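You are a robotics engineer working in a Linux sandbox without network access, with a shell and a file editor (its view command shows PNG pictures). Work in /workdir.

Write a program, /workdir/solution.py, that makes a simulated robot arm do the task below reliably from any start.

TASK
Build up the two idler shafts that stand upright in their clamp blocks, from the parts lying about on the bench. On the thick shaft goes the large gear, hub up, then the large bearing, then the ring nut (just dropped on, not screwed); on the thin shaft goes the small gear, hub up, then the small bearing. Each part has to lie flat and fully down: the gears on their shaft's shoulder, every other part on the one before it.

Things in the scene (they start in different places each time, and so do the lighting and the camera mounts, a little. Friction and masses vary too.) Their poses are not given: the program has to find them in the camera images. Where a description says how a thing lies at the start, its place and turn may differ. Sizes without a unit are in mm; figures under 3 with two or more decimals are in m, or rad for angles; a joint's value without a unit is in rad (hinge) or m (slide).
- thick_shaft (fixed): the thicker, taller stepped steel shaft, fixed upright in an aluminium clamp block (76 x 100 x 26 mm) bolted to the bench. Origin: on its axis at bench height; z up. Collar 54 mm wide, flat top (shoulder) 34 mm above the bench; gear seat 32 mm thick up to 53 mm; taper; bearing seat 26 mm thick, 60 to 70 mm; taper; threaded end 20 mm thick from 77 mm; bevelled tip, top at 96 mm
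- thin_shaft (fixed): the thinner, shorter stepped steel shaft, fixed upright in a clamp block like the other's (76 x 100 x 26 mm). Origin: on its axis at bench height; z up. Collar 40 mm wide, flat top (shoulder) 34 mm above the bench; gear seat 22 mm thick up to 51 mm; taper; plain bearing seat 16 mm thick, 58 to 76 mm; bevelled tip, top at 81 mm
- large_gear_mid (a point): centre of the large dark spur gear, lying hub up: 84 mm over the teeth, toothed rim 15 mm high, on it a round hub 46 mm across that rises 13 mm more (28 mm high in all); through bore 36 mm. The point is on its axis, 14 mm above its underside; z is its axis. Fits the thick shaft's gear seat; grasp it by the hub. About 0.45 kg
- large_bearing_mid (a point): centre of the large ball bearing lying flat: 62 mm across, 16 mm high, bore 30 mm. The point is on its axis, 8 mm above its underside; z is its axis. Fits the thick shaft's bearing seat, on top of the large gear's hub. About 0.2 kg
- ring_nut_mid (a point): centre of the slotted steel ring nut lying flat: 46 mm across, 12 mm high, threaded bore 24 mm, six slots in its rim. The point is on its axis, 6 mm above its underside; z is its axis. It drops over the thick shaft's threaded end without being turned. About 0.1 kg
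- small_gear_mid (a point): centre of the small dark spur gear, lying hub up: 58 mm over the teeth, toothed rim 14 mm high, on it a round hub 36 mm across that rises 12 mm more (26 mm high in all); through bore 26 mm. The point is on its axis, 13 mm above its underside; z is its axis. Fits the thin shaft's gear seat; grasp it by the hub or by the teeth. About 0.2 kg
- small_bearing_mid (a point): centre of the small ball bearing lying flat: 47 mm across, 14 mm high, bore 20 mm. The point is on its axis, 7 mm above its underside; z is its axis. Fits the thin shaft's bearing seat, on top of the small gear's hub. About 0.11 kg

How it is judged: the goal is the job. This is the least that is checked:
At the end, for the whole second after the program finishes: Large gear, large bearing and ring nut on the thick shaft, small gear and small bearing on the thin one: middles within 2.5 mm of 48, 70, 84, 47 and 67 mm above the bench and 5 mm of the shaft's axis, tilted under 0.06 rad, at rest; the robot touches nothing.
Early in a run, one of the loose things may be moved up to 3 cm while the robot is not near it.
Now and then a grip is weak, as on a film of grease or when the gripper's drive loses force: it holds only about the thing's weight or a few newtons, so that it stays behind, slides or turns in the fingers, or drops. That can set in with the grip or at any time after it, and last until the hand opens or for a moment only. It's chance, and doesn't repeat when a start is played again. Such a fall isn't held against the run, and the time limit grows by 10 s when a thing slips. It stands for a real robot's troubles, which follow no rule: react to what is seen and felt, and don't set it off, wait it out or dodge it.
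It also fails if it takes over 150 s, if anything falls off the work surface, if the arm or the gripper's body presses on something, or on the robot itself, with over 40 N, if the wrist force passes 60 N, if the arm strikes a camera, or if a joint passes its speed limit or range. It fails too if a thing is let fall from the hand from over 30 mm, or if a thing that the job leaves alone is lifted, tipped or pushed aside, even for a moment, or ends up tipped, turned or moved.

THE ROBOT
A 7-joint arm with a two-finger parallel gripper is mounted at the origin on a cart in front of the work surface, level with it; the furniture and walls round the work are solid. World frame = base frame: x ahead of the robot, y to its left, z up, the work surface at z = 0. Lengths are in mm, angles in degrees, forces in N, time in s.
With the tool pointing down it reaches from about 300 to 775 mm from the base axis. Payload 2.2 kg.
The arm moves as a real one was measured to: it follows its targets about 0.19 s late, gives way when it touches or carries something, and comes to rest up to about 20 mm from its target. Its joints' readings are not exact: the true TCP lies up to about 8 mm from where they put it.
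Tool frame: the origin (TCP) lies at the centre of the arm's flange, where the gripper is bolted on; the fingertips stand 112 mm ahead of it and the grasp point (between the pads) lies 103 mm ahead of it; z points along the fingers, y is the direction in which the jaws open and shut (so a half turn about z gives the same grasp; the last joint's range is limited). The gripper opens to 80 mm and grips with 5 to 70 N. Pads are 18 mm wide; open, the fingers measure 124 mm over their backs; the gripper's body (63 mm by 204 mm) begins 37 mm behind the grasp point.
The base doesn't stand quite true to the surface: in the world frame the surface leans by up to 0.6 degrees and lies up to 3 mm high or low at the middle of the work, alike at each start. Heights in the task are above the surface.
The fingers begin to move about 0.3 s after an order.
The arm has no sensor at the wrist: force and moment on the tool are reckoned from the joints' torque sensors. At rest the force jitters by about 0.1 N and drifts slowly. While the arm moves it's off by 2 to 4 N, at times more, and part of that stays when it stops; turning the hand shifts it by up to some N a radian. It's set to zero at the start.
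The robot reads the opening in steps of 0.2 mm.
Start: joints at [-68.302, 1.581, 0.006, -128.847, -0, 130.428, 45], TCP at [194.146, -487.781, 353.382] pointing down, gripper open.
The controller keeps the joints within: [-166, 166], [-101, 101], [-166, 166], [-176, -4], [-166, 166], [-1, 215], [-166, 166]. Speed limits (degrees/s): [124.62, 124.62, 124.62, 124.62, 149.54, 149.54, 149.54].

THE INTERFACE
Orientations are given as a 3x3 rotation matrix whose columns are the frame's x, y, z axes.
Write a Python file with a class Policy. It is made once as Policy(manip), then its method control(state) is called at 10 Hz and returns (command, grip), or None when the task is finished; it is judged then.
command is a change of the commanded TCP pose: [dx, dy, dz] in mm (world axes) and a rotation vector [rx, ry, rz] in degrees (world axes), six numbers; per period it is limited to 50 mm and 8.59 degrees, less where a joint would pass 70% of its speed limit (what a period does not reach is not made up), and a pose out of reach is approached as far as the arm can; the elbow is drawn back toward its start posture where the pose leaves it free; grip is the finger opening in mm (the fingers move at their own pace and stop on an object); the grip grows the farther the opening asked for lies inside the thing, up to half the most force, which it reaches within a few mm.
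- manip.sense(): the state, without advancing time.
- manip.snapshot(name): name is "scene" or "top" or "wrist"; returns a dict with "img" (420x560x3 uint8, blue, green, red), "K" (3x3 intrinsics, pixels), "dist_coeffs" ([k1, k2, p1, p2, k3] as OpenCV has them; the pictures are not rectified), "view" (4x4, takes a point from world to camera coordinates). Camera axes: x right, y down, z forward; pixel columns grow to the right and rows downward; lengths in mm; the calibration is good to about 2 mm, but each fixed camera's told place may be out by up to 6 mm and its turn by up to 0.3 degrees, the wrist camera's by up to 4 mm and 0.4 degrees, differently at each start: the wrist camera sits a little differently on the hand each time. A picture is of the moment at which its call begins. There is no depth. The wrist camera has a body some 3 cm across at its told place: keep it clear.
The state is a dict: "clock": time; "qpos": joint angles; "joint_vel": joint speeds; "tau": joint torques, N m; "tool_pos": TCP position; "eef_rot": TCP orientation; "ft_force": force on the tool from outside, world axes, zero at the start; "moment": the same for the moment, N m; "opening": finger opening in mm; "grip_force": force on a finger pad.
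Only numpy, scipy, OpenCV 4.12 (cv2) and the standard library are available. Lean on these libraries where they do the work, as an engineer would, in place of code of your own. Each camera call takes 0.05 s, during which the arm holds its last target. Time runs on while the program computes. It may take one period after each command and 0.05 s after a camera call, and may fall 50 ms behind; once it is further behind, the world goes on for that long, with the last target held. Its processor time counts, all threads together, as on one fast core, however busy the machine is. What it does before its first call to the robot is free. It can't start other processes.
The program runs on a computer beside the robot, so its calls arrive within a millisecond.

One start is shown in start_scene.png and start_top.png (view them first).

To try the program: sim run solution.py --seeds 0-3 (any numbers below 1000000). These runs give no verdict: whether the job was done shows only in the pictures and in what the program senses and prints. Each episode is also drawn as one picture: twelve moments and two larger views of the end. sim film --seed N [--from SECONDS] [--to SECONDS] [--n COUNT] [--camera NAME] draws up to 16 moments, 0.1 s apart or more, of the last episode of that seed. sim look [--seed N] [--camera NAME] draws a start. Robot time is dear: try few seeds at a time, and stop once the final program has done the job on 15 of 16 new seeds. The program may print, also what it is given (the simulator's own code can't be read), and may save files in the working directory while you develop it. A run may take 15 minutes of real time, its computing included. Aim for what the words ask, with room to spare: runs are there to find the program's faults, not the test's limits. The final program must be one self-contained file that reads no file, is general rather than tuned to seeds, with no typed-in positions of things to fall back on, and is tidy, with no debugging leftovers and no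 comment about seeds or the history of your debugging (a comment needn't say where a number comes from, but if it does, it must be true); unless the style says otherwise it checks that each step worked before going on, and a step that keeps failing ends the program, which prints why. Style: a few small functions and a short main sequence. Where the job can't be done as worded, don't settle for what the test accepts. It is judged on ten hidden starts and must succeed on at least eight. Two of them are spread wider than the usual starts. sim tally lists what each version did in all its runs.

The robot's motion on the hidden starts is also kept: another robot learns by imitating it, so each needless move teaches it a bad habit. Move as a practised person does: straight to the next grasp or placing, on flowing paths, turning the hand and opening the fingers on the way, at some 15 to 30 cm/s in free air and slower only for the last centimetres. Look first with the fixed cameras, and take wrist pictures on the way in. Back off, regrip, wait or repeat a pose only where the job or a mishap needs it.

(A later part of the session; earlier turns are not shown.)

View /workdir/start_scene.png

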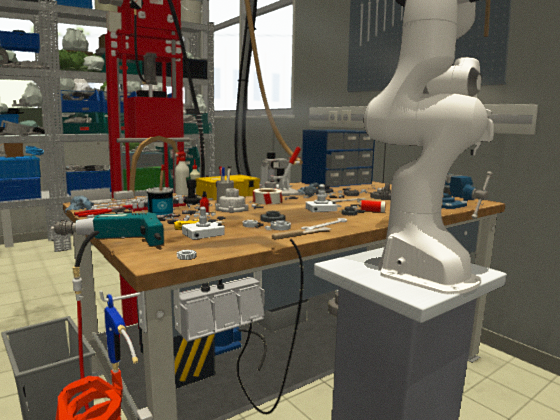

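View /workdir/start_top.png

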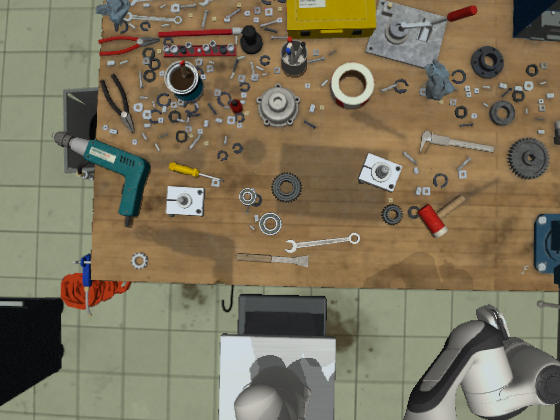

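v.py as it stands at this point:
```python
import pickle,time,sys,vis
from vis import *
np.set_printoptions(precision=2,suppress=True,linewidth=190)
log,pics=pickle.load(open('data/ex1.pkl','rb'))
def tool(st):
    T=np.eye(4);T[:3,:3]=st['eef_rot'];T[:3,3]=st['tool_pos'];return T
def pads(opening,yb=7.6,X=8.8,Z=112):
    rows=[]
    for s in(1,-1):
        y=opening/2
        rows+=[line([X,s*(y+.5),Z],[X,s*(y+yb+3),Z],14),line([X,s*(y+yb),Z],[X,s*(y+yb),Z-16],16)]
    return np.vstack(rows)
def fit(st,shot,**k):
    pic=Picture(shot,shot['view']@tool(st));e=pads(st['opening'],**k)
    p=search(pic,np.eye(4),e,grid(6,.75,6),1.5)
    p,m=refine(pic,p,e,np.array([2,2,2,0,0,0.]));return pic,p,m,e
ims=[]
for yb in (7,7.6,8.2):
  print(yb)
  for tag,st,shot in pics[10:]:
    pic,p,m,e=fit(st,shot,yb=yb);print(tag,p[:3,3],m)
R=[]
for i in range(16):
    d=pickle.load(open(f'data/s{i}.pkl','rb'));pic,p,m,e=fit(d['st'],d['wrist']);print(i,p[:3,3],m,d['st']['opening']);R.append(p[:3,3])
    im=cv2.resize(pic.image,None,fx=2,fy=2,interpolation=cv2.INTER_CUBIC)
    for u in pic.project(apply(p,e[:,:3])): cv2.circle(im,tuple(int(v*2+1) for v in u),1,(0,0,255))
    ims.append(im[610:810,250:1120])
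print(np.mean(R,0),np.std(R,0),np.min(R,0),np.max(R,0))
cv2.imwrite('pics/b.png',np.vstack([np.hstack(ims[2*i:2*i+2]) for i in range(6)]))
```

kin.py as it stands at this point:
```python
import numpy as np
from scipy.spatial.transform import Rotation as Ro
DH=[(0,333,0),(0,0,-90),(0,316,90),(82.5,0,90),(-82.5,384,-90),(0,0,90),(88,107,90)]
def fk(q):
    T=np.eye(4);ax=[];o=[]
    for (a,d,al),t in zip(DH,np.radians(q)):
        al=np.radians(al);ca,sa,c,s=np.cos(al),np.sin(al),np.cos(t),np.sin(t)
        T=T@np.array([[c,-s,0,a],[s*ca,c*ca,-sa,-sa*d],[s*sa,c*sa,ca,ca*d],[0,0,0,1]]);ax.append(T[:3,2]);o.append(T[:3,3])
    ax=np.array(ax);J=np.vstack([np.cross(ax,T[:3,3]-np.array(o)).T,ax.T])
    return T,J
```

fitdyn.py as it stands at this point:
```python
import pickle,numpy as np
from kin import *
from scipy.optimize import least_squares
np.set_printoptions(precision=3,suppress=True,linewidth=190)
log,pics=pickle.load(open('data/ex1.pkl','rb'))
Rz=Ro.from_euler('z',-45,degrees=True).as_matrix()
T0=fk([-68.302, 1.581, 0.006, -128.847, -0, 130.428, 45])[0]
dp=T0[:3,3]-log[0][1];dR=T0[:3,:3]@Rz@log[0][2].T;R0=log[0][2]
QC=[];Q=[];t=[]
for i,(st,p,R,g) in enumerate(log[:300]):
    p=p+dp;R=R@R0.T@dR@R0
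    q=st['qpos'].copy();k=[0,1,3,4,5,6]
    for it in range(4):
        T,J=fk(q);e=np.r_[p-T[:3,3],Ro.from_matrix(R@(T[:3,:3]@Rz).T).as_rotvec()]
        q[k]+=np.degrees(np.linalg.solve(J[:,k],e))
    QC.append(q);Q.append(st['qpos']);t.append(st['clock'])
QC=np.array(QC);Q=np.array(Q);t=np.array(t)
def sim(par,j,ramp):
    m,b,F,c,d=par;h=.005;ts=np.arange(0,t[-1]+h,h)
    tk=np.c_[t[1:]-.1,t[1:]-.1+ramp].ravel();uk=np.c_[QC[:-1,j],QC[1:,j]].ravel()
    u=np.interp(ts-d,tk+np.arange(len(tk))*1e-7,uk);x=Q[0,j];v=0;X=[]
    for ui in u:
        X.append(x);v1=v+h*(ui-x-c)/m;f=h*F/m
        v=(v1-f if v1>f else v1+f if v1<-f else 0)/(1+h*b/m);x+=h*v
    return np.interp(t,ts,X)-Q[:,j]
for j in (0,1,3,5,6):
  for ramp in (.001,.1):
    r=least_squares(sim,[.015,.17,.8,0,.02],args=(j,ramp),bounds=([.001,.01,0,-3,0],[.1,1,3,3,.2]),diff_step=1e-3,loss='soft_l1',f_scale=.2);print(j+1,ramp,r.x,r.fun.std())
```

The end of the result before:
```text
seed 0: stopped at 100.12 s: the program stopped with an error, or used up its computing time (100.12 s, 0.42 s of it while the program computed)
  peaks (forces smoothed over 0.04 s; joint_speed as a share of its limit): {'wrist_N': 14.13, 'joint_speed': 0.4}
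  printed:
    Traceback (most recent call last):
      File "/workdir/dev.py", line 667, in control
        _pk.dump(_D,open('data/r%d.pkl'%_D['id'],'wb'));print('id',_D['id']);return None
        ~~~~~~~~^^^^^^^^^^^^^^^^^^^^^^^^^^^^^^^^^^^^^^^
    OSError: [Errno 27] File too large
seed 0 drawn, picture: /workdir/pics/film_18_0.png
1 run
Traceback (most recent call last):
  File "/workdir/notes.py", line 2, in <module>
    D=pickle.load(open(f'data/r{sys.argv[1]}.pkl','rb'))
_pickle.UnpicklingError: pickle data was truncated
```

```bash
cd /workdir; ls -la data/r*; wc -l dev.py; cat > v.py <<'E'
import pickletools
f=open('data/r535341.pkl','rb')
import io,pickle
n=0
try:
  for op,arg,pos in pickletools.genops(f):
    n+=1
except Exception as e: print(e,n)
E
python3 v.py
```

View /workdir/pics/film_18_0.png

```text
-rw-r--r-- 1 agent agent 67108864 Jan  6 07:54 data/r535341.pkl
669 dev.py
expected 705600 bytes in a bytes4, but only 24928 remain 230363
```

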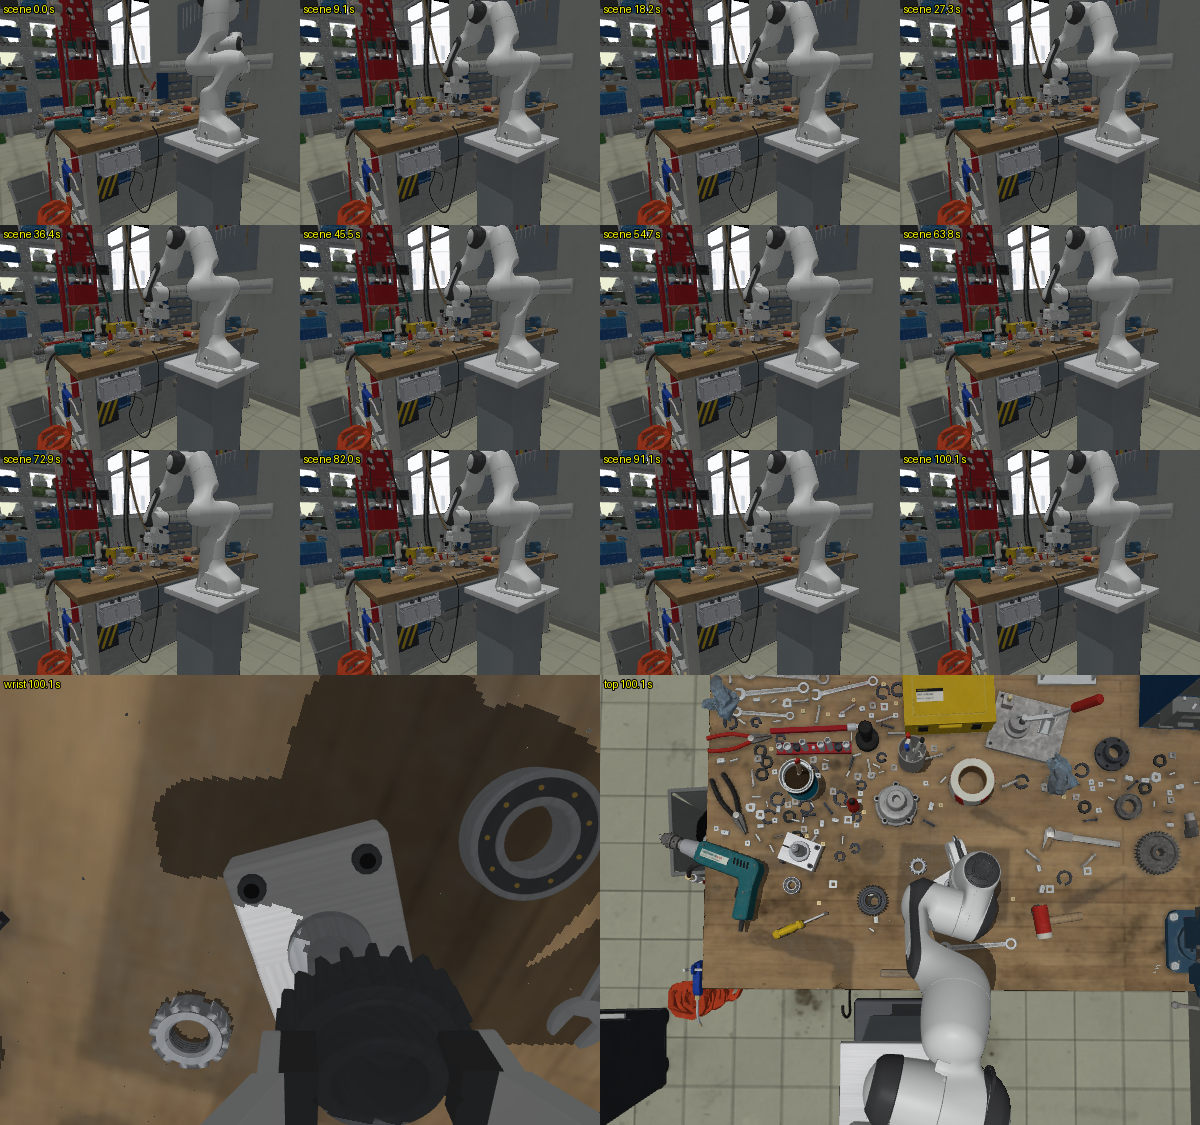

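```bash
cd /workdir; cat > v.py <<'E'
import pickle,numpy as np
from scipy.spatial.transform import Rotation as Ro
np.set_printoptions(precision=1,suppress=True,linewidth=200)
u=pickle._Unpickler(open('data/r535341.pkl','rb'))
try:u.load()
except Exception as e:print(e)
log=[v for v in u.memo.values() if isinstance(v,list) and len(v)>300][0]
pics=[v for v in u.memo.values() if isinstance(v,tuple) and len(v)==3 and isinstance(v[0],str) and v[0] in('top','wrist')]
pickle.dump(dict(log=log[:150],pics=pics[:30],notes=[]),open('data/r535341.pkl','wb'))
E
python3 v.py; cat > lg.py <<'E'
import pickle,sys,numpy as np
from scipy.spatial.transform import Rotation as Ro
np.set_printoptions(precision=1,suppress=True,linewidth=200,floatmode='fixed')
D=pickle.load(open(f'data/r{sys.argv[1]}.pkl','rb'));a,b=map(float,sys.argv[2:4]);pp=None
for st,path,yaw,sag,r in D['log']:
    tips=st['tool_pos']+112*st['eef_rot'][:,2];c,s=np.cos(yaw),np.sin(yaw)
    if a<=st['clock']<=b and pp is not None and r: print('%.2f'%st['clock'],pp,tips-pp,Ro.from_matrix(st['eef_rot']@np.array([[c,s,0],[s,-c,0],[0,0,-1]]).T).as_rotvec(degrees=True),'F',st['ft_force'],'o%.1f g%.0f'%(st['opening'],st['grip_force']),r[0][:3])
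    pp=path
E
python3 lg.py 535341 0 13
```

```text

0.62 [ 200.7 -473.9  225.4] [ -6.7 -13.5  13.5] [0.3 0.1 1.7] F [ 0.0 -0.5  0.4] o80.6 g0 [ 13.8  21.8 -18.2]
0.72 [ 208.1 -458.9  210.4] [-12.2 -27.2  25.6] [-0.1 -0.0  1.7] F [-1.4 -1.0  1.0] o80.6 g0 [ 10.1  22.9 -17.7]
0.82 [ 217.8 -439.3  191.4] [-13.2 -37.5  33.3] [-0.5 -0.2  1.2] F [-1.3 -0.9  1.4] o80.6 g0 [ -0.4  16.8 -13.7]
0.92 [ 228.1 -418.4  174.1] [ -9.9 -38.3  32.4] [-0.1 -0.1  1.3] F [ 0.3 -0.6 -0.4] o74.2 g0 [  3.9  18.2 -12.3]
1.02 [ 239.0 -396.1  159.1] [ -9.3 -37.7  28.1] [0.3 0.1 1.3] F [ 1.1  0.6 -1.0] o64.7 g0 [ 13.9  26.9 -11.9]
1.12 [ 250.7 -372.4  147.0] [-14.9 -42.3  23.2] [ 0.2 -0.0  0.9] F [-0.4 -0.0 -1.4] o56.1 g0 [19.9 31.1 -7.3]
1.22 [ 263.0 -347.3  139.5] [-22.0 -47.2  16.6] [0.2 0.0 0.4] F [-0.4 -0.7 -1.1] o54.3 g0 [11.4 24.6 -1.1]
1.32 [ 275.4 -322.2  136.7] [-22.6 -46.4   8.4] [0.5 0.2 0.5] F [-1.9 -0.2 -1.0] o54.0 g0 [ 1.0 19.5 -0.6]
1.42 [ 287.8 -297.1  135.6] [-17.3 -43.3   3.3] [0.4 0.3 0.5] F [ 0.2  1.5 -1.8] o54.0 g0 [ 6.1 22.9 -2.3]
1.52 [ 300.1 -271.9  135.2] [-16.3 -42.1   1.5] [0.1 0.1 0.3] F [ 1.0  0.8 -0.4] o54.0 g0 [20.0 25.6 -1.3]
1.62 [ 312.5 -246.8  135.1] [-23.0 -43.4   1.1] [ 0.3  0.2 -0.1] F [-0.2  0.1 -0.8] o54.0 g0 [20.0 27.7 -0.5]
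1.72 [ 324.9 -221.7  135.0] [-28.0 -46.3   1.7] [ 0.2  0.3 -0.2] F [-1.4 -0.0 -1.3] o54.0 g0 [ 5.8 25.8 -4.5]
1.82 [ 337.2 -196.6  135.0] [-25.3 -47.2   2.4] [-0.4  0.2  0.1] F [ 0.6 -1.0 -0.7] o54.0 g0 [ 2.2 20.3 -1.9]
1.92 [ 349.6 -171.5  135.0] [-22.2 -42.9   1.0] [-0.1  0.2  0.2] F [ 1.5  0.5 -0.8] o54.0 g0 [18.6 17.0  7.7]
2.02 [ 361.9 -146.3  135.0] [-25.9 -40.0  -2.2] [0.5 0.4 0.1] F [-0.6  2.0 -1.7] o54.0 g0 [27.0 26.0 -0.7]
2.12 [ 374.3 -121.2  135.0] [-30.3 -44.8  -2.2] [0.2 0.5 0.0] F [-2.2  0.5 -2.6] o54.0 g0 [ 7.8 34.2 -9.1]
2.22 [386.7 -96.1 135.0] [-28.0 -50.9   1.2] [-0.5 -0.3 -0.5] F [-1.5 -0.7 -1.3] o54.0 g0 [ 9.4 23.6 -2.7]
2.32 [398.9 -71.2 135.0] [-26.3 -49.2   2.7] [-0.6 -0.5 -0.3] F [-0.1 -0.2  0.1] o54.0 g0 [15.8 11.4  5.7]
2.42 [409.2 -50.3 135.0] [-26.9 -39.5   0.3] [-0.3 -0.2  0.2] F [-0.7  0.9 -1.6] o54.0 g0 [ 12.8  20.1 -15.1]
2.57 [421.8 -24.7 120.2] [-24.3 -33.5  15.4] [-0.6 -0.4  0.3] F [ 0.7  1.1 -0.3] o54.0 g0 [  7.9  26.4 -21.9]
2.67 [425.3 -12.6 104.7] [-19.0 -35.2  30.3] [-1.1 -0.5  0.3] F [-0.1 -0.5  0.4] o54.0 g0 [-13.4  -3.0 -36.4]
2.82 [425.1  -7.2  73.8] [ -6.6 -17.9  45.4] [-1.6 -0.5  0.6] F [0.7 0.5 0.5] o54.0 g0 [ 10.3 -11.8 -16.3]
2.92 [425.9  -6.9  52.8] [-7.6 -5.4 46.9] [-1.1 -0.1  0.7] F [ 0.1  2.7 -0.3] o54.0 g0 [  7.0  15.4 -14.6]
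3.07 [426.4  -6.7  28.7] [-8.9 -9.3 37.7] [-0.6 -0.3 -0.3] F [ 1.3  0.3 -1.8] o54.0 g0 [ -1.0   5.9 -13.7]
3.17 [427.2  -6.6  20.6] [ -6.9 -12.4  28.4] [-0.2 -0.1 -0.3] F [ 0.3 -1.6 -1.8] o54.0 g0 [-15.5  -8.5 -10.1]
3.32 [427.7  -6.6  14.5] [-1.3 -3.7 13.6] [ 0.0 -0.2  0.2] F [ 0.4  0.5 -0.4] o54.0 g0 [  5.7 -10.8  11.6]
3.42 [427.6  -6.0  13.8] [-5.4  0.8  3.3] [0.2 0.7 0.2] F [-1.6  1.5 -1.6] o54.0 g0 [19.3  7.6 10.1]
3.52 [427.5  -5.8  13.6] [-6.5 -2.5 -0.6] [0.1 0.7 0.1] F [-2.7  1.9 -0.4] o54.0 g0 [-12.4  11.8 -20.1]
3.62 [427.5  -5.7  13.5] [ 2.2 -8.6  2.8] [-0.1 -0.8 -0.5] F [-0.7 -1.2 -0.9] o54.0 g0 [-19.0  -1.0  -8.6]
3.72 [427.5  -5.7  13.5] [ 6.3 -8.1  4.1] [-0.3 -0.9 -0.4] F [ 1.1 -0.6 -0.5] o54.0 g0 [ 27.7 -15.2  24.6]
3.82 [427.5  -5.7  13.4] [-2.1 -2.3 -1.3] [-0.2  0.6 -0.1] F [-0.4 -3.1 23.1] o54.0 g15 [-0.2 -5.0 -1.3]
3.92 [427.5  -5.7  13.4] [ 1.7 -1.9  0.6] [-0.1 -0.3 -0.1] F [-0.9  1.5 -0.9] o54.0 g0 [-25.2  16.4 -21.6]
4.02 [427.5  -5.7  13.4] [ 7.8 -8.8  3.2] [-0.4 -0.9 -1.2] F [0.5 0.5 0.7] o54.0 g0 [ 5.7 12.7  9.4]
4.12 [427.5  -5.7  13.4] [  2.0 -10.8   0.3] [-0.5  0.4 -1.4] F [ 0.4 -1.1 -0.5] o54.0 g0 [ 26.1 -18.1  19.2]
4.22 [427.5  -5.7  13.4] [-0.7 -4.3 -0.5] [-0.3  0.2  0.3] F [-0.6  0.3  0.6] o54.0 g1 [-25.7  -7.5 -19.5]
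4.32 [427.5  -5.7  13.4] [5.3 1.6 2.0] [ 0.0 -0.8 -0.0] F [ 0.8  2.2 -1.2] o54.0 g0 [-11.2  11.8 -11.2]
4.42 [427.5  -5.7  13.4] [ 5.8 -1.9  2.4] [-0.0 -0.5 -1.3] F [ 0.8  0.5 -1.4] o54.0 g0 [33.2  7.3 28.5]
4.52 [427.5  -5.7  13.4] [-2.0 -5.3 -0.7] [-0.3  0.5 -0.5] F [ 1.4 -1.1  7.8] o54.0 g4 [ -9.3  -7.3 -16.9]
4.62 [427.5  -5.7  13.4] [ 2.2 -2.4  1.4] [-0.1 -0.4  0.1] F [-1.6  0.2 -0.0] o54.0 g0 [-17.9  -8.5  -2.0]
4.72 [427.5  -5.7  13.4] [6.9 0.5 3.2] [ 0.1 -1.0 -0.7] F [0.0 0.8 0.5] o54.0 g0 [8.7 6.8 6.9]
4.82 [427.5  -5.7  13.4] [ 0.5 -1.8  0.2] [-0.2  0.2 -0.6] F [-0.8  0.4 -1.5] o54.0 g0 [18.8  8.6  9.2]
4.92 [427.5  -5.7  13.4] [-1.4 -3.6 -0.2] [-0.2  0.3  0.3] F [-0.5  0.0 -1.0] o54.0 g0 [-25.9  -6.5 -19.6]
5.02 [427.5  -5.7  13.4] [ 4.5 -1.4  2.2] [ 0.1 -0.9 -0.1] F [-0.3  0.1 -0.2] o54.0 g0 [-6.6 -2.7 -5.0]
5.12 [427.5  -5.7  13.4] [2.4 0.6 1.1] [ 0.1 -0.3 -0.7] F [ 0.2  0.1 -0.0] o54.0 g0 [32.1 -0.3 26.6]
5.22 [427.5  -5.7  13.4] [-3.1  0.4 -0.9] [-0.1  0.5 -0.2] F [-0.3 -0.0  7.2] o47.9 g3 [-16.2   2.0 -19.5]
5.32 [427.5  -5.7  13.4] [1.3 0.2 1.1] [-0.0 -0.4 -0.1] F [-0.7  0.3 -0.9] o38.4 g0 [-17.3   2.3 -10.2]
5.42 [427.5  -5.7  13.4] [ 3.1 -0.8  1.5] [ 0.1 -0.4 -1.1] F [ 0.4  2.2 14.8] o34.7 g35 [10.6 -0.6 23.4]
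5.52 [427.5  -5.7  22.4] [ 2.1 -0.7 -7.5] [-0.0 -0.1 -0.4] F [ 2.4 -1.1 11.5] o34.7 g35 [-1.2 -2.1 21.0]
5.62 [427.5  -5.7  40.4] [  0.5  -0.1 -24.9] [-0.1  0.1  0.6] F [-0.2  0.7 -1.3] o34.7 g35 [-0.6  0.4 30.8]
5.72 [427.5  -5.7  65.4] [ -3.4  -0.2 -47.7] [ 0.0  0.9 -0.1] F [-0.3 -0.7 -5.4] o34.7 g35 [-2.0  0.9 26.7]
5.82 [427.5  -5.7  88.8] [ -4.6   1.1 -59.2] [ 0.4  1.7 -0.6] F [-1.3  1.0 -5.8] o34.7 g35 [-2.7 -2.7 13.7]
5.92 [429.5  -7.4 107.4] [ -3.6   3.8 -53.8] [0.5 1.9 0.1] F [ 0.4 -0.7 -4.0] o34.7 g35 [15.3 -8.7 11.7]
6.02 [437.8 -14.8 122.9] [ -9.8  10.2 -41.3] [0.3 1.4 0.4] F [-0.6  1.8 -2.6] o34.7 g35 [ 17.6 -18.5  -0.3]
6.12 [452.0 -27.6 134.3] [-22.2  19.3 -29.3] [-0.2  0.8  0.1] F [-0.3  1.9 -2.5] o34.7 g35 [ 21.1 -21.0   4.3]
6.22 [470.5 -44.1 138.7] [-37.3  28.1 -19.4] [-0.3  0.6 -0.0] F [-0.7  1.3 -2.2] o34.7 g35 [ 25.2 -16.8   0.8]
6.32 [491.4 -62.7 136.4] [-49.9  31.8  -9.8] [-0.3  1.0 -0.2] F [-1.9  2.0 -2.9] o34.7 g35 [ 26.8 -17.3  -6.0]
6.47 [522.8 -90.7 135.1] [-55.1  31.8  -0.9] [-0.1  0.5 -0.2] F [-0.9 -0.1 -1.4] o34.7 g35 [ 21.8 -22.5  -0.3]
6.57 [ 538.9 -105.7  135.0] [-53.3  32.4  -1.2] [ 0.0  0.5 -0.0] F [-1.8  0.6 -2.7] o34.7 g35 [ 12.5 -15.8   3.7]
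6.72 [ 558.3 -123.8  135.0] [-43.1  27.9  -6.0] [0.2 0.9 0.1] F [ 0.3  1.2 -3.2] o34.7 g35 [10.9 -8.4  4.9]
6.82 [ 565.0 -132.5  135.0] [-33.9  22.1  -9.6] [ 0.2  0.9 -0.0] F [-1.1  0.7 -4.1] o34.7 g35 [6.3 9.1 1.5]
6.97 [ 569.8 -138.7  135.0] [-20.5  10.2  -9.8] [ 0.1  0.7 -0.0] F [-0.7 -0.8 -2.7] o34.7 g35 [ 4.9 -8.4 -4.7]
7.07 [ 570.5 -141.0  126.6] [-13.4   8.5   0.3] [ 0.1  0.6 -0.2] F [-1.4  0.3 -3.4] o34.7 g35 [ -4.5 -13.2 -20.2]
7.22 [ 569.0 -140.9  110.7] [-3.2  7.1 17.0] [0.0 0.1 0.5] F [-0.2  1.5 -1.9] o34.7 g35 [ -9.6   0.8 -18.2]
7.32 [ 568.4 -141.5  107.2] [-2.2  5.3 15.4] [0.1 0.3 0.4] F [ 0.9  0.9 -1.2] o34.7 g35 [17.9 13.4 28.7]
7.42 [ 568.2 -141.8  105.9] [-6.2 -0.0  3.6] [ 0.1  1.1 -0.1] F [-1.5 -1.2 -3.8] o34.7 g35 [ 1.1  6.4 10.2]
7.52 [ 568.1 -141.9  105.4] [-4.2 -1.4 -5.0] [ 0.0  0.6 -0.1] F [ 0.0 -0.9 -5.6] o34.7 g35 [-19.5 -17.3 -17.6]
7.62 [ 568.1 -141.9  105.2] [ 3.4  3.6 -0.7] [ 0.1 -0.3  0.5] F [ 1.8  1.6 -3.0] o34.7 g35 [ -4.6  -7.1 -21.5]
7.72 [ 568.1 -141.9  105.1] [4.3 5.2 3.0] [ 0.1 -0.1  0.7] F [ 1.8  3.1 -1.9] o34.7 g35 [25.8 20.6 36.2]
7.87 [ 568.1 -141.9  105.1] [-8.0 -5.4 -6.7] [-0.0  1.3 -0.4] F [-1.7 -0.5 -2.3] o34.7 g35 [1.7 6.3 6.2]
7.97 [ 567.9 -142.0  105.1] [-2.1 -6.1 -4.3] [-0.3  0.1 -0.3] F [-1.3 -1.9 -3.8] o34.7 g35 [-27.2 -18.8 -36.2]
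8.07 [ 567.9 -142.0  105.1] [10.1  2.6  5.0] [-0.1 -1.3  0.5] F [ 2.6  1.4 -0.5] o34.7 g35 [ 4.8 -8.4  0.7]
8.22 [ 567.9 -142.0  105.1] [0.1 6.0 0.4] [0.3 1.0 0.5] F [-1.4  1.7 -2.2] o34.7 g35 [24.0 20.4 36.6]
8.32 [ 567.8 -142.0  105.0] [-7.3 -1.1 -7.5] [ 0.2  1.5 -0.3] F [-3.3 -0.4 -3.7] o34.7 g35 [-5.9  7.1 -2.8]
8.42 [ 567.7 -142.0  105.0] [ 0.4 -4.3 -4.3] [-0.0 -0.2 -0.4] F [-2.1 -1.8 -3.4] o34.7 g35 [-25.9 -18.5 -37.2]
8.52 [ 567.7 -142.0  105.0] [10.9  1.7  6.2] [-0.2 -1.3  0.4] F [ 2.5  0.3 -0.4] o34.7 g35 [ 9.5 -9.0  6.4]
8.67 [ 567.7 -141.9  105.0] [-1.3  5.6 -0.2] [0.2 1.0 0.5] F [-1.0  1.3 -2.9] o34.7 g35 [22.8 20.3 36.2]
8.77 [ 567.7 -141.9  105.0] [-8.2 -0.7 -8.4] [ 0.2  1.4 -0.3] F [-0.7  1.4 -3.6] o34.7 g35 [-23.8   0.7 -23.3]
8.92 [ 567.7 -141.9  105.0] [ 7.9 -1.7  3.2] [-0.1 -1.2 -0.1] F [ 1.0 -0.3 -1.6] o34.7 g35 [-11.6 -16.8 -25.2]
9.02 [ 568.0 -141.6  105.1] [10.0  3.2  9.2] [-0.0 -1.1  0.4] F [0.0 0.0 0.0] o34.7 g35 [28.6  9.4 38.6]
9.17 [ 568.1 -141.4  105.1] [-9.6  0.7 -6.5] [ 0.4  1.6 -0.2] F [-2.8  0.4 -4.7] o34.7 g35 [10.4 11.1 13.8]
9.27 [ 567.8 -141.8  105.0] [-3.3 -2.4 -5.3] [-0.1 -0.0 -0.4] F [-2.2 -0.3 -3.0] o34.7 g35 [-29.2 -12.1 -37.5]
9.37 [ 567.7 -142.0  105.0] [11.6  0.3  6.2] [-0.3 -2.1  0.1] F [ 2.8  0.8 -2.0] o34.7 g35 [ -2.2 -12.5  -7.9]
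9.52 [ 567.6 -142.1  104.9] [4.3 5.2 5.6] [0.2 0.3 0.4] F [-0.0  0.9 -3.5] o34.7 g35 [24.5 14.8 38.5]
9.62 [ 567.7 -141.8  105.0] [-4.4  0.6 -3.2] [ 0.2  1.1 -0.1] F [-2.3 -0.3 -4.5] o34.7 g35 [-2.2  9.6  0.6]
9.72 [ 567.7 -141.8  105.0] [ 0.7 -4.0 -2.5] [-0.2 -0.5 -0.3] F [-1.4 -2.4 -4.7] o34.7 g35 [-26.0 -14.1 -39.1]
9.82 [ 567.8 -141.7  105.0] [10.1 -0.7  7.0] [-0.3 -1.6  0.3] F [ 2.5 -0.5 -0.1] o34.7 g35 [ 7.6 -9.1  4.6]
9.97 [ 567.8 -141.7  105.0] [-1.6  3.1  1.1] [0.2 0.9 0.4] F [-1.3 -0.5 -1.9] o34.7 g35 [19.5 18.5 34.4]
10.07 [ 567.7 -141.8  105.0] [-8.3 -1.1 -7.4] [ 0.3  1.3 -0.3] F [-2.6 -0.2 -4.2] o34.7 g35 [-19.1   1.8 -20.1]
10.22 [ 567.6 -141.8  105.0] [ 4.0 -1.2  1.6] [ 0.0 -0.5 -0.2] F [ 0.8 -1.0 -2.6] o34.7 g35 [-10.9 -17.5 -24.0]
10.32 [ 568.0 -141.4  105.2] [6.9 3.0 7.5] [ 0.0 -0.7  0.3] F [ 1.3 -0.2 -0.1] o34.7 g35 [19.4 -6.8 18.6]
10.42 [ 568.2 -141.2  105.3] [-2.0  3.1  0.6] [0.2 0.5 0.2] F [-0.5  1.7 -2.3] o34.7 g35 [13.7 21.4 26.4]
10.52 [ 568.2 -141.2  105.3] [-6.9 -4.3 -6.4] [ 0.1  0.8 -0.6] F [-2.0  0.3 -5.6] o34.7 g35 [-23.8   6.4 -27.1]
10.67 [ 568.2 -141.1  105.3] [ 8.2 -5.4  4.9] [-0.3 -1.5 -0.3] F [ 2.2 -0.9 -0.9] o34.7 g35 [-12.7 -21.2 -23.1]
10.77 [ 568.2 -141.1  105.4] [8.8 1.8 8.1] [-0.1 -1.0  0.4] F [1.1 1.2 0.8] o34.7 g35 [27.5  0.7 40.5]
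10.92 [ 568.2 -141.1  105.4] [-10.8   1.6  -9.1] [ 0.3  1.8 -0.0] F [7.3 1.9 7.3] o34.7 g35 [-3.5 20.0  0.8]
11.02 [ 567.9 -141.7  105.3] [-4.0 -3.8 -6.0] [-0.1  0.1 -0.5] F [-0.1 -0.8 -4.5] o34.7 g36 [-15.6   0.9 -32.8]
11.12 [ 567.8 -141.9  105.3] [ 2.0 -2.3  1.3] [-0.2 -0.4 -0.0] F [ 0.2 -1.7 -2.5] o34.7 g36 [ -0.0 -22.6  -0.4]
11.22 [ 567.8 -142.0  105.3] [-2.2  5.8  0.3] [0.4 1.0 0.5] F [-0.9  1.7 -3.3] o34.7 g36 [18.0 -8.7 37.6]
11.32 [ 567.8 -142.1  105.2] [-8.5  6.3 -7.4] [0.4 1.7 0.4] F [-1.2  1.8 -3.9] o34.7 g36 [-3.8 28.3 -7.5]
11.47 [ 567.8 -142.1  105.2] [ 0.7 -9.4 -0.3] [-0.4 -0.7 -0.8] F [-1.2 -1.2 -4.1] o34.7 g36 [-12.3   8.7 -32.2]
11.57 [ 568.1 -141.7  105.3] [  4.4 -10.6   7.0] [-0.4 -1.0 -0.8] F [ 0.9 -1.6 -1.3] o34.7 g36 [ 12.5 -33.3  24.1]
11.72 [ 568.3 -141.5  105.4] [-4.2  7.7 -3.2] [0.3 0.8 0.7] F [ 0.0  2.2 -3.7] o34.7 g36 [ 6.9 -7.2 22.6]
11.82 [ 567.6 -141.4  105.1] [-3.9  9.4 -6.6] [0.2 0.7 0.6] F [-1.0  3.4 -4.4] o34.7 g36 [-17.8  29.8 -34.6]
11.97 [ 567.2 -141.3  105.0] [  9.8 -11.4   8.8] [-0.6 -1.8 -1.1] F [ 2.1 -1.7 -1.7] o34.7 g36 [ -4.9  14.5 -18.7]
12.07 [ 567.9 -141.5  105.1] [  5.3 -13.5  10.3] [-0.3 -0.8 -0.6] F [ 1.9 -3.2 -1.1] o34.7 g36 [ 16.9 -27.6  36.8]
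12.22 [ 568.2 -141.6  105.1] [-11.7   8.8  -9.2] [0.8 2.4 1.0] F [-3.5  1.2 10.5] o34.5 g37 [ -3.3 -17.2   5.0]
12.32 [ 567.4 -141.4  104.9] [-3.1 12.5 -5.9] [0.4 0.7 0.8] F [-0.2  4.6 -3.5] o34.5 g35 [ -9.6  35.0 -30.3]
12.47 [ 566.9 -141.3  104.8] [ 4.4 -6.8  4.7] [-0.4 -0.8 -0.8] F [ 1.1 -1.1 -1.2] o34.5 g35 [ 3.6  9.5 -2.9]
12.57 [ 567.7 -141.6  105.0] [ -0.3 -11.0   3.0] [-0.3 -0.4 -0.8] F [ 1.3 -2.5 -1.0] o34.5 g35 [  9.2 -34.2  33.9]
12.72 [ 568.2 -141.7  105.1] [ -8.4   9.1 -10.9] [0.5 1.2 0.8] F [ 2.1  0.1 -1.2] o34.5 g36 [-4.6 -9.2  2.7]
12.82 [ 567.5 -141.2  104.9] [-1.8  9.1 -6.5] [0.2 0.4 0.8] F [ 0.4  3.8 -4.1] o34.5 g35 [ -7.1  34.6 -33.9]
12.97 [ 567.2 -140.9  104.8] [  4.0 -11.3   7.9] [-0.5 -0.7 -0.9] F [ 1.1 -3.1 -0.1] o34.5 g35 [ 3.4  8.0 -4.2]
```

```bash
cd /workdir; cat > fitdyn.py <<'E'
import pickle,numpy as np
from kin import *
from scipy.optimize import least_squares
np.set_printoptions(precision=3,suppress=True,linewidth=190)
Rz=Ro.from_euler('z',-45,degrees=True).as_matrix();q0=np.array([-68.302, 1.581, 0.006, -128.847, -0, 130.428, 45])
def ik(qc,p,R,g,mode=0):
    T,J=fk(qc);J[:3]/=1000;qc=qc+(np.eye(7)-np.linalg.pinv(J)@J)@(q0-qc)*g if mode==0 else qc+(np.eye(7)-np.linalg.pinv(J)@J)[2]*(q0-qc)[2]*g
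    for k in range(3):
        T,J=fk(qc);e=np.r_[(p-T[:3,3])/1000,Ro.from_matrix(R@(T[:3,:3]@Rz).T).as_rotvec()];J[:3]/=1000
        qc=qc+np.degrees(np.linalg.pinv(J)@e)
    return qc
def load(g,mode):
    out=[]
    log,_=pickle.load(open('data/ex1.pkl','rb'));log=log[:300]
    c1=[np.r_[b[1]-a[1],Ro.from_matrix(b[2]@a[2].T).as_rotvec(degrees=True)] for a,b in zip(log,log[1:])]
    l2=pickle.load(open('data/r535341.pkl','rb'))['log'][:115]
    for L,C in((log,c1),(l2,[x[4][0] for x in l2[:-1]])):
        T=fk(q0)[0];p=T[:3,3];R=T[:3,:3]@Rz;QC=[q0]
        for c in C:
            p=p+c[:3];R=Ro.from_rotvec(c[3:],degrees=True).as_matrix()@R;QC.append(ik(QC[-1],p,R,g,mode))
        out.append((np.array([x[0]['clock'] for x in L]),np.array(QC),np.array([x[0]['qpos'] for x in L]),np.array([x[0]['joint_vel'] for x in L])))
    return out
if __name__=='__main__':
  for mode in(0,1):
   for g in (0,.02,.05,.1,.2,.5):
    print(mode,g,[(QC-Q).std(0)[[0,2,4,6]] for t,QC,Q,V in load(g,mode)])
E
python3 fitdyn.py
```

```text
0 0 [array([8.993, 7.925, 7.742, 5.65 ]), array([12.776, 11.651,  8.61 ,  4.491])]
0 0.02 [array([8.028, 7.063, 6.91 , 5.293]), array([6.163, 4.89 , 4.734, 3.274])]
0 0.05 [array([7.937, 6.896, 6.803, 5.293]), array([4.574, 3.96 , 4.207, 3.938])]
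0 0.1 [array([8.092, 7.005, 6.74 , 5.274]), array([6.442, 5.738, 6.174, 5.458])]
0 0.2 [array([8.27 , 7.177, 6.658, 5.216]), array([8.559, 7.288, 8.428, 6.965])]
0 0.5 [array([8.376, 7.282, 6.587, 5.157]), array([10.204,  8.575,  9.688,  7.79 ])]
1 0 [array([8.993, 7.925, 7.742, 5.65 ]), array([12.776, 11.651,  8.61 ,  4.491])]
1 0.02 [array([3.165, 2.822, 2.489, 3.115]), array([8.67 , 7.25 , 5.544, 3.19 ])]
1 0.05 [array([1.428, 1.006, 1.303, 2.582]), array([5.575, 4.165, 3.466, 3.155])]
1 0.1 [array([1.845, 1.306, 0.73 , 2.189]), array([3.53 , 2.695, 2.114, 3.706])]
1 0.2 [array([3.158, 2.666, 1.16 , 2.148]), array([3.764, 3.301, 3.307, 4.87 ])]
1 0.5 [array([4.301, 3.714, 1.447, 2.197]), array([6.431, 5.274, 6.206, 6.584])]
```

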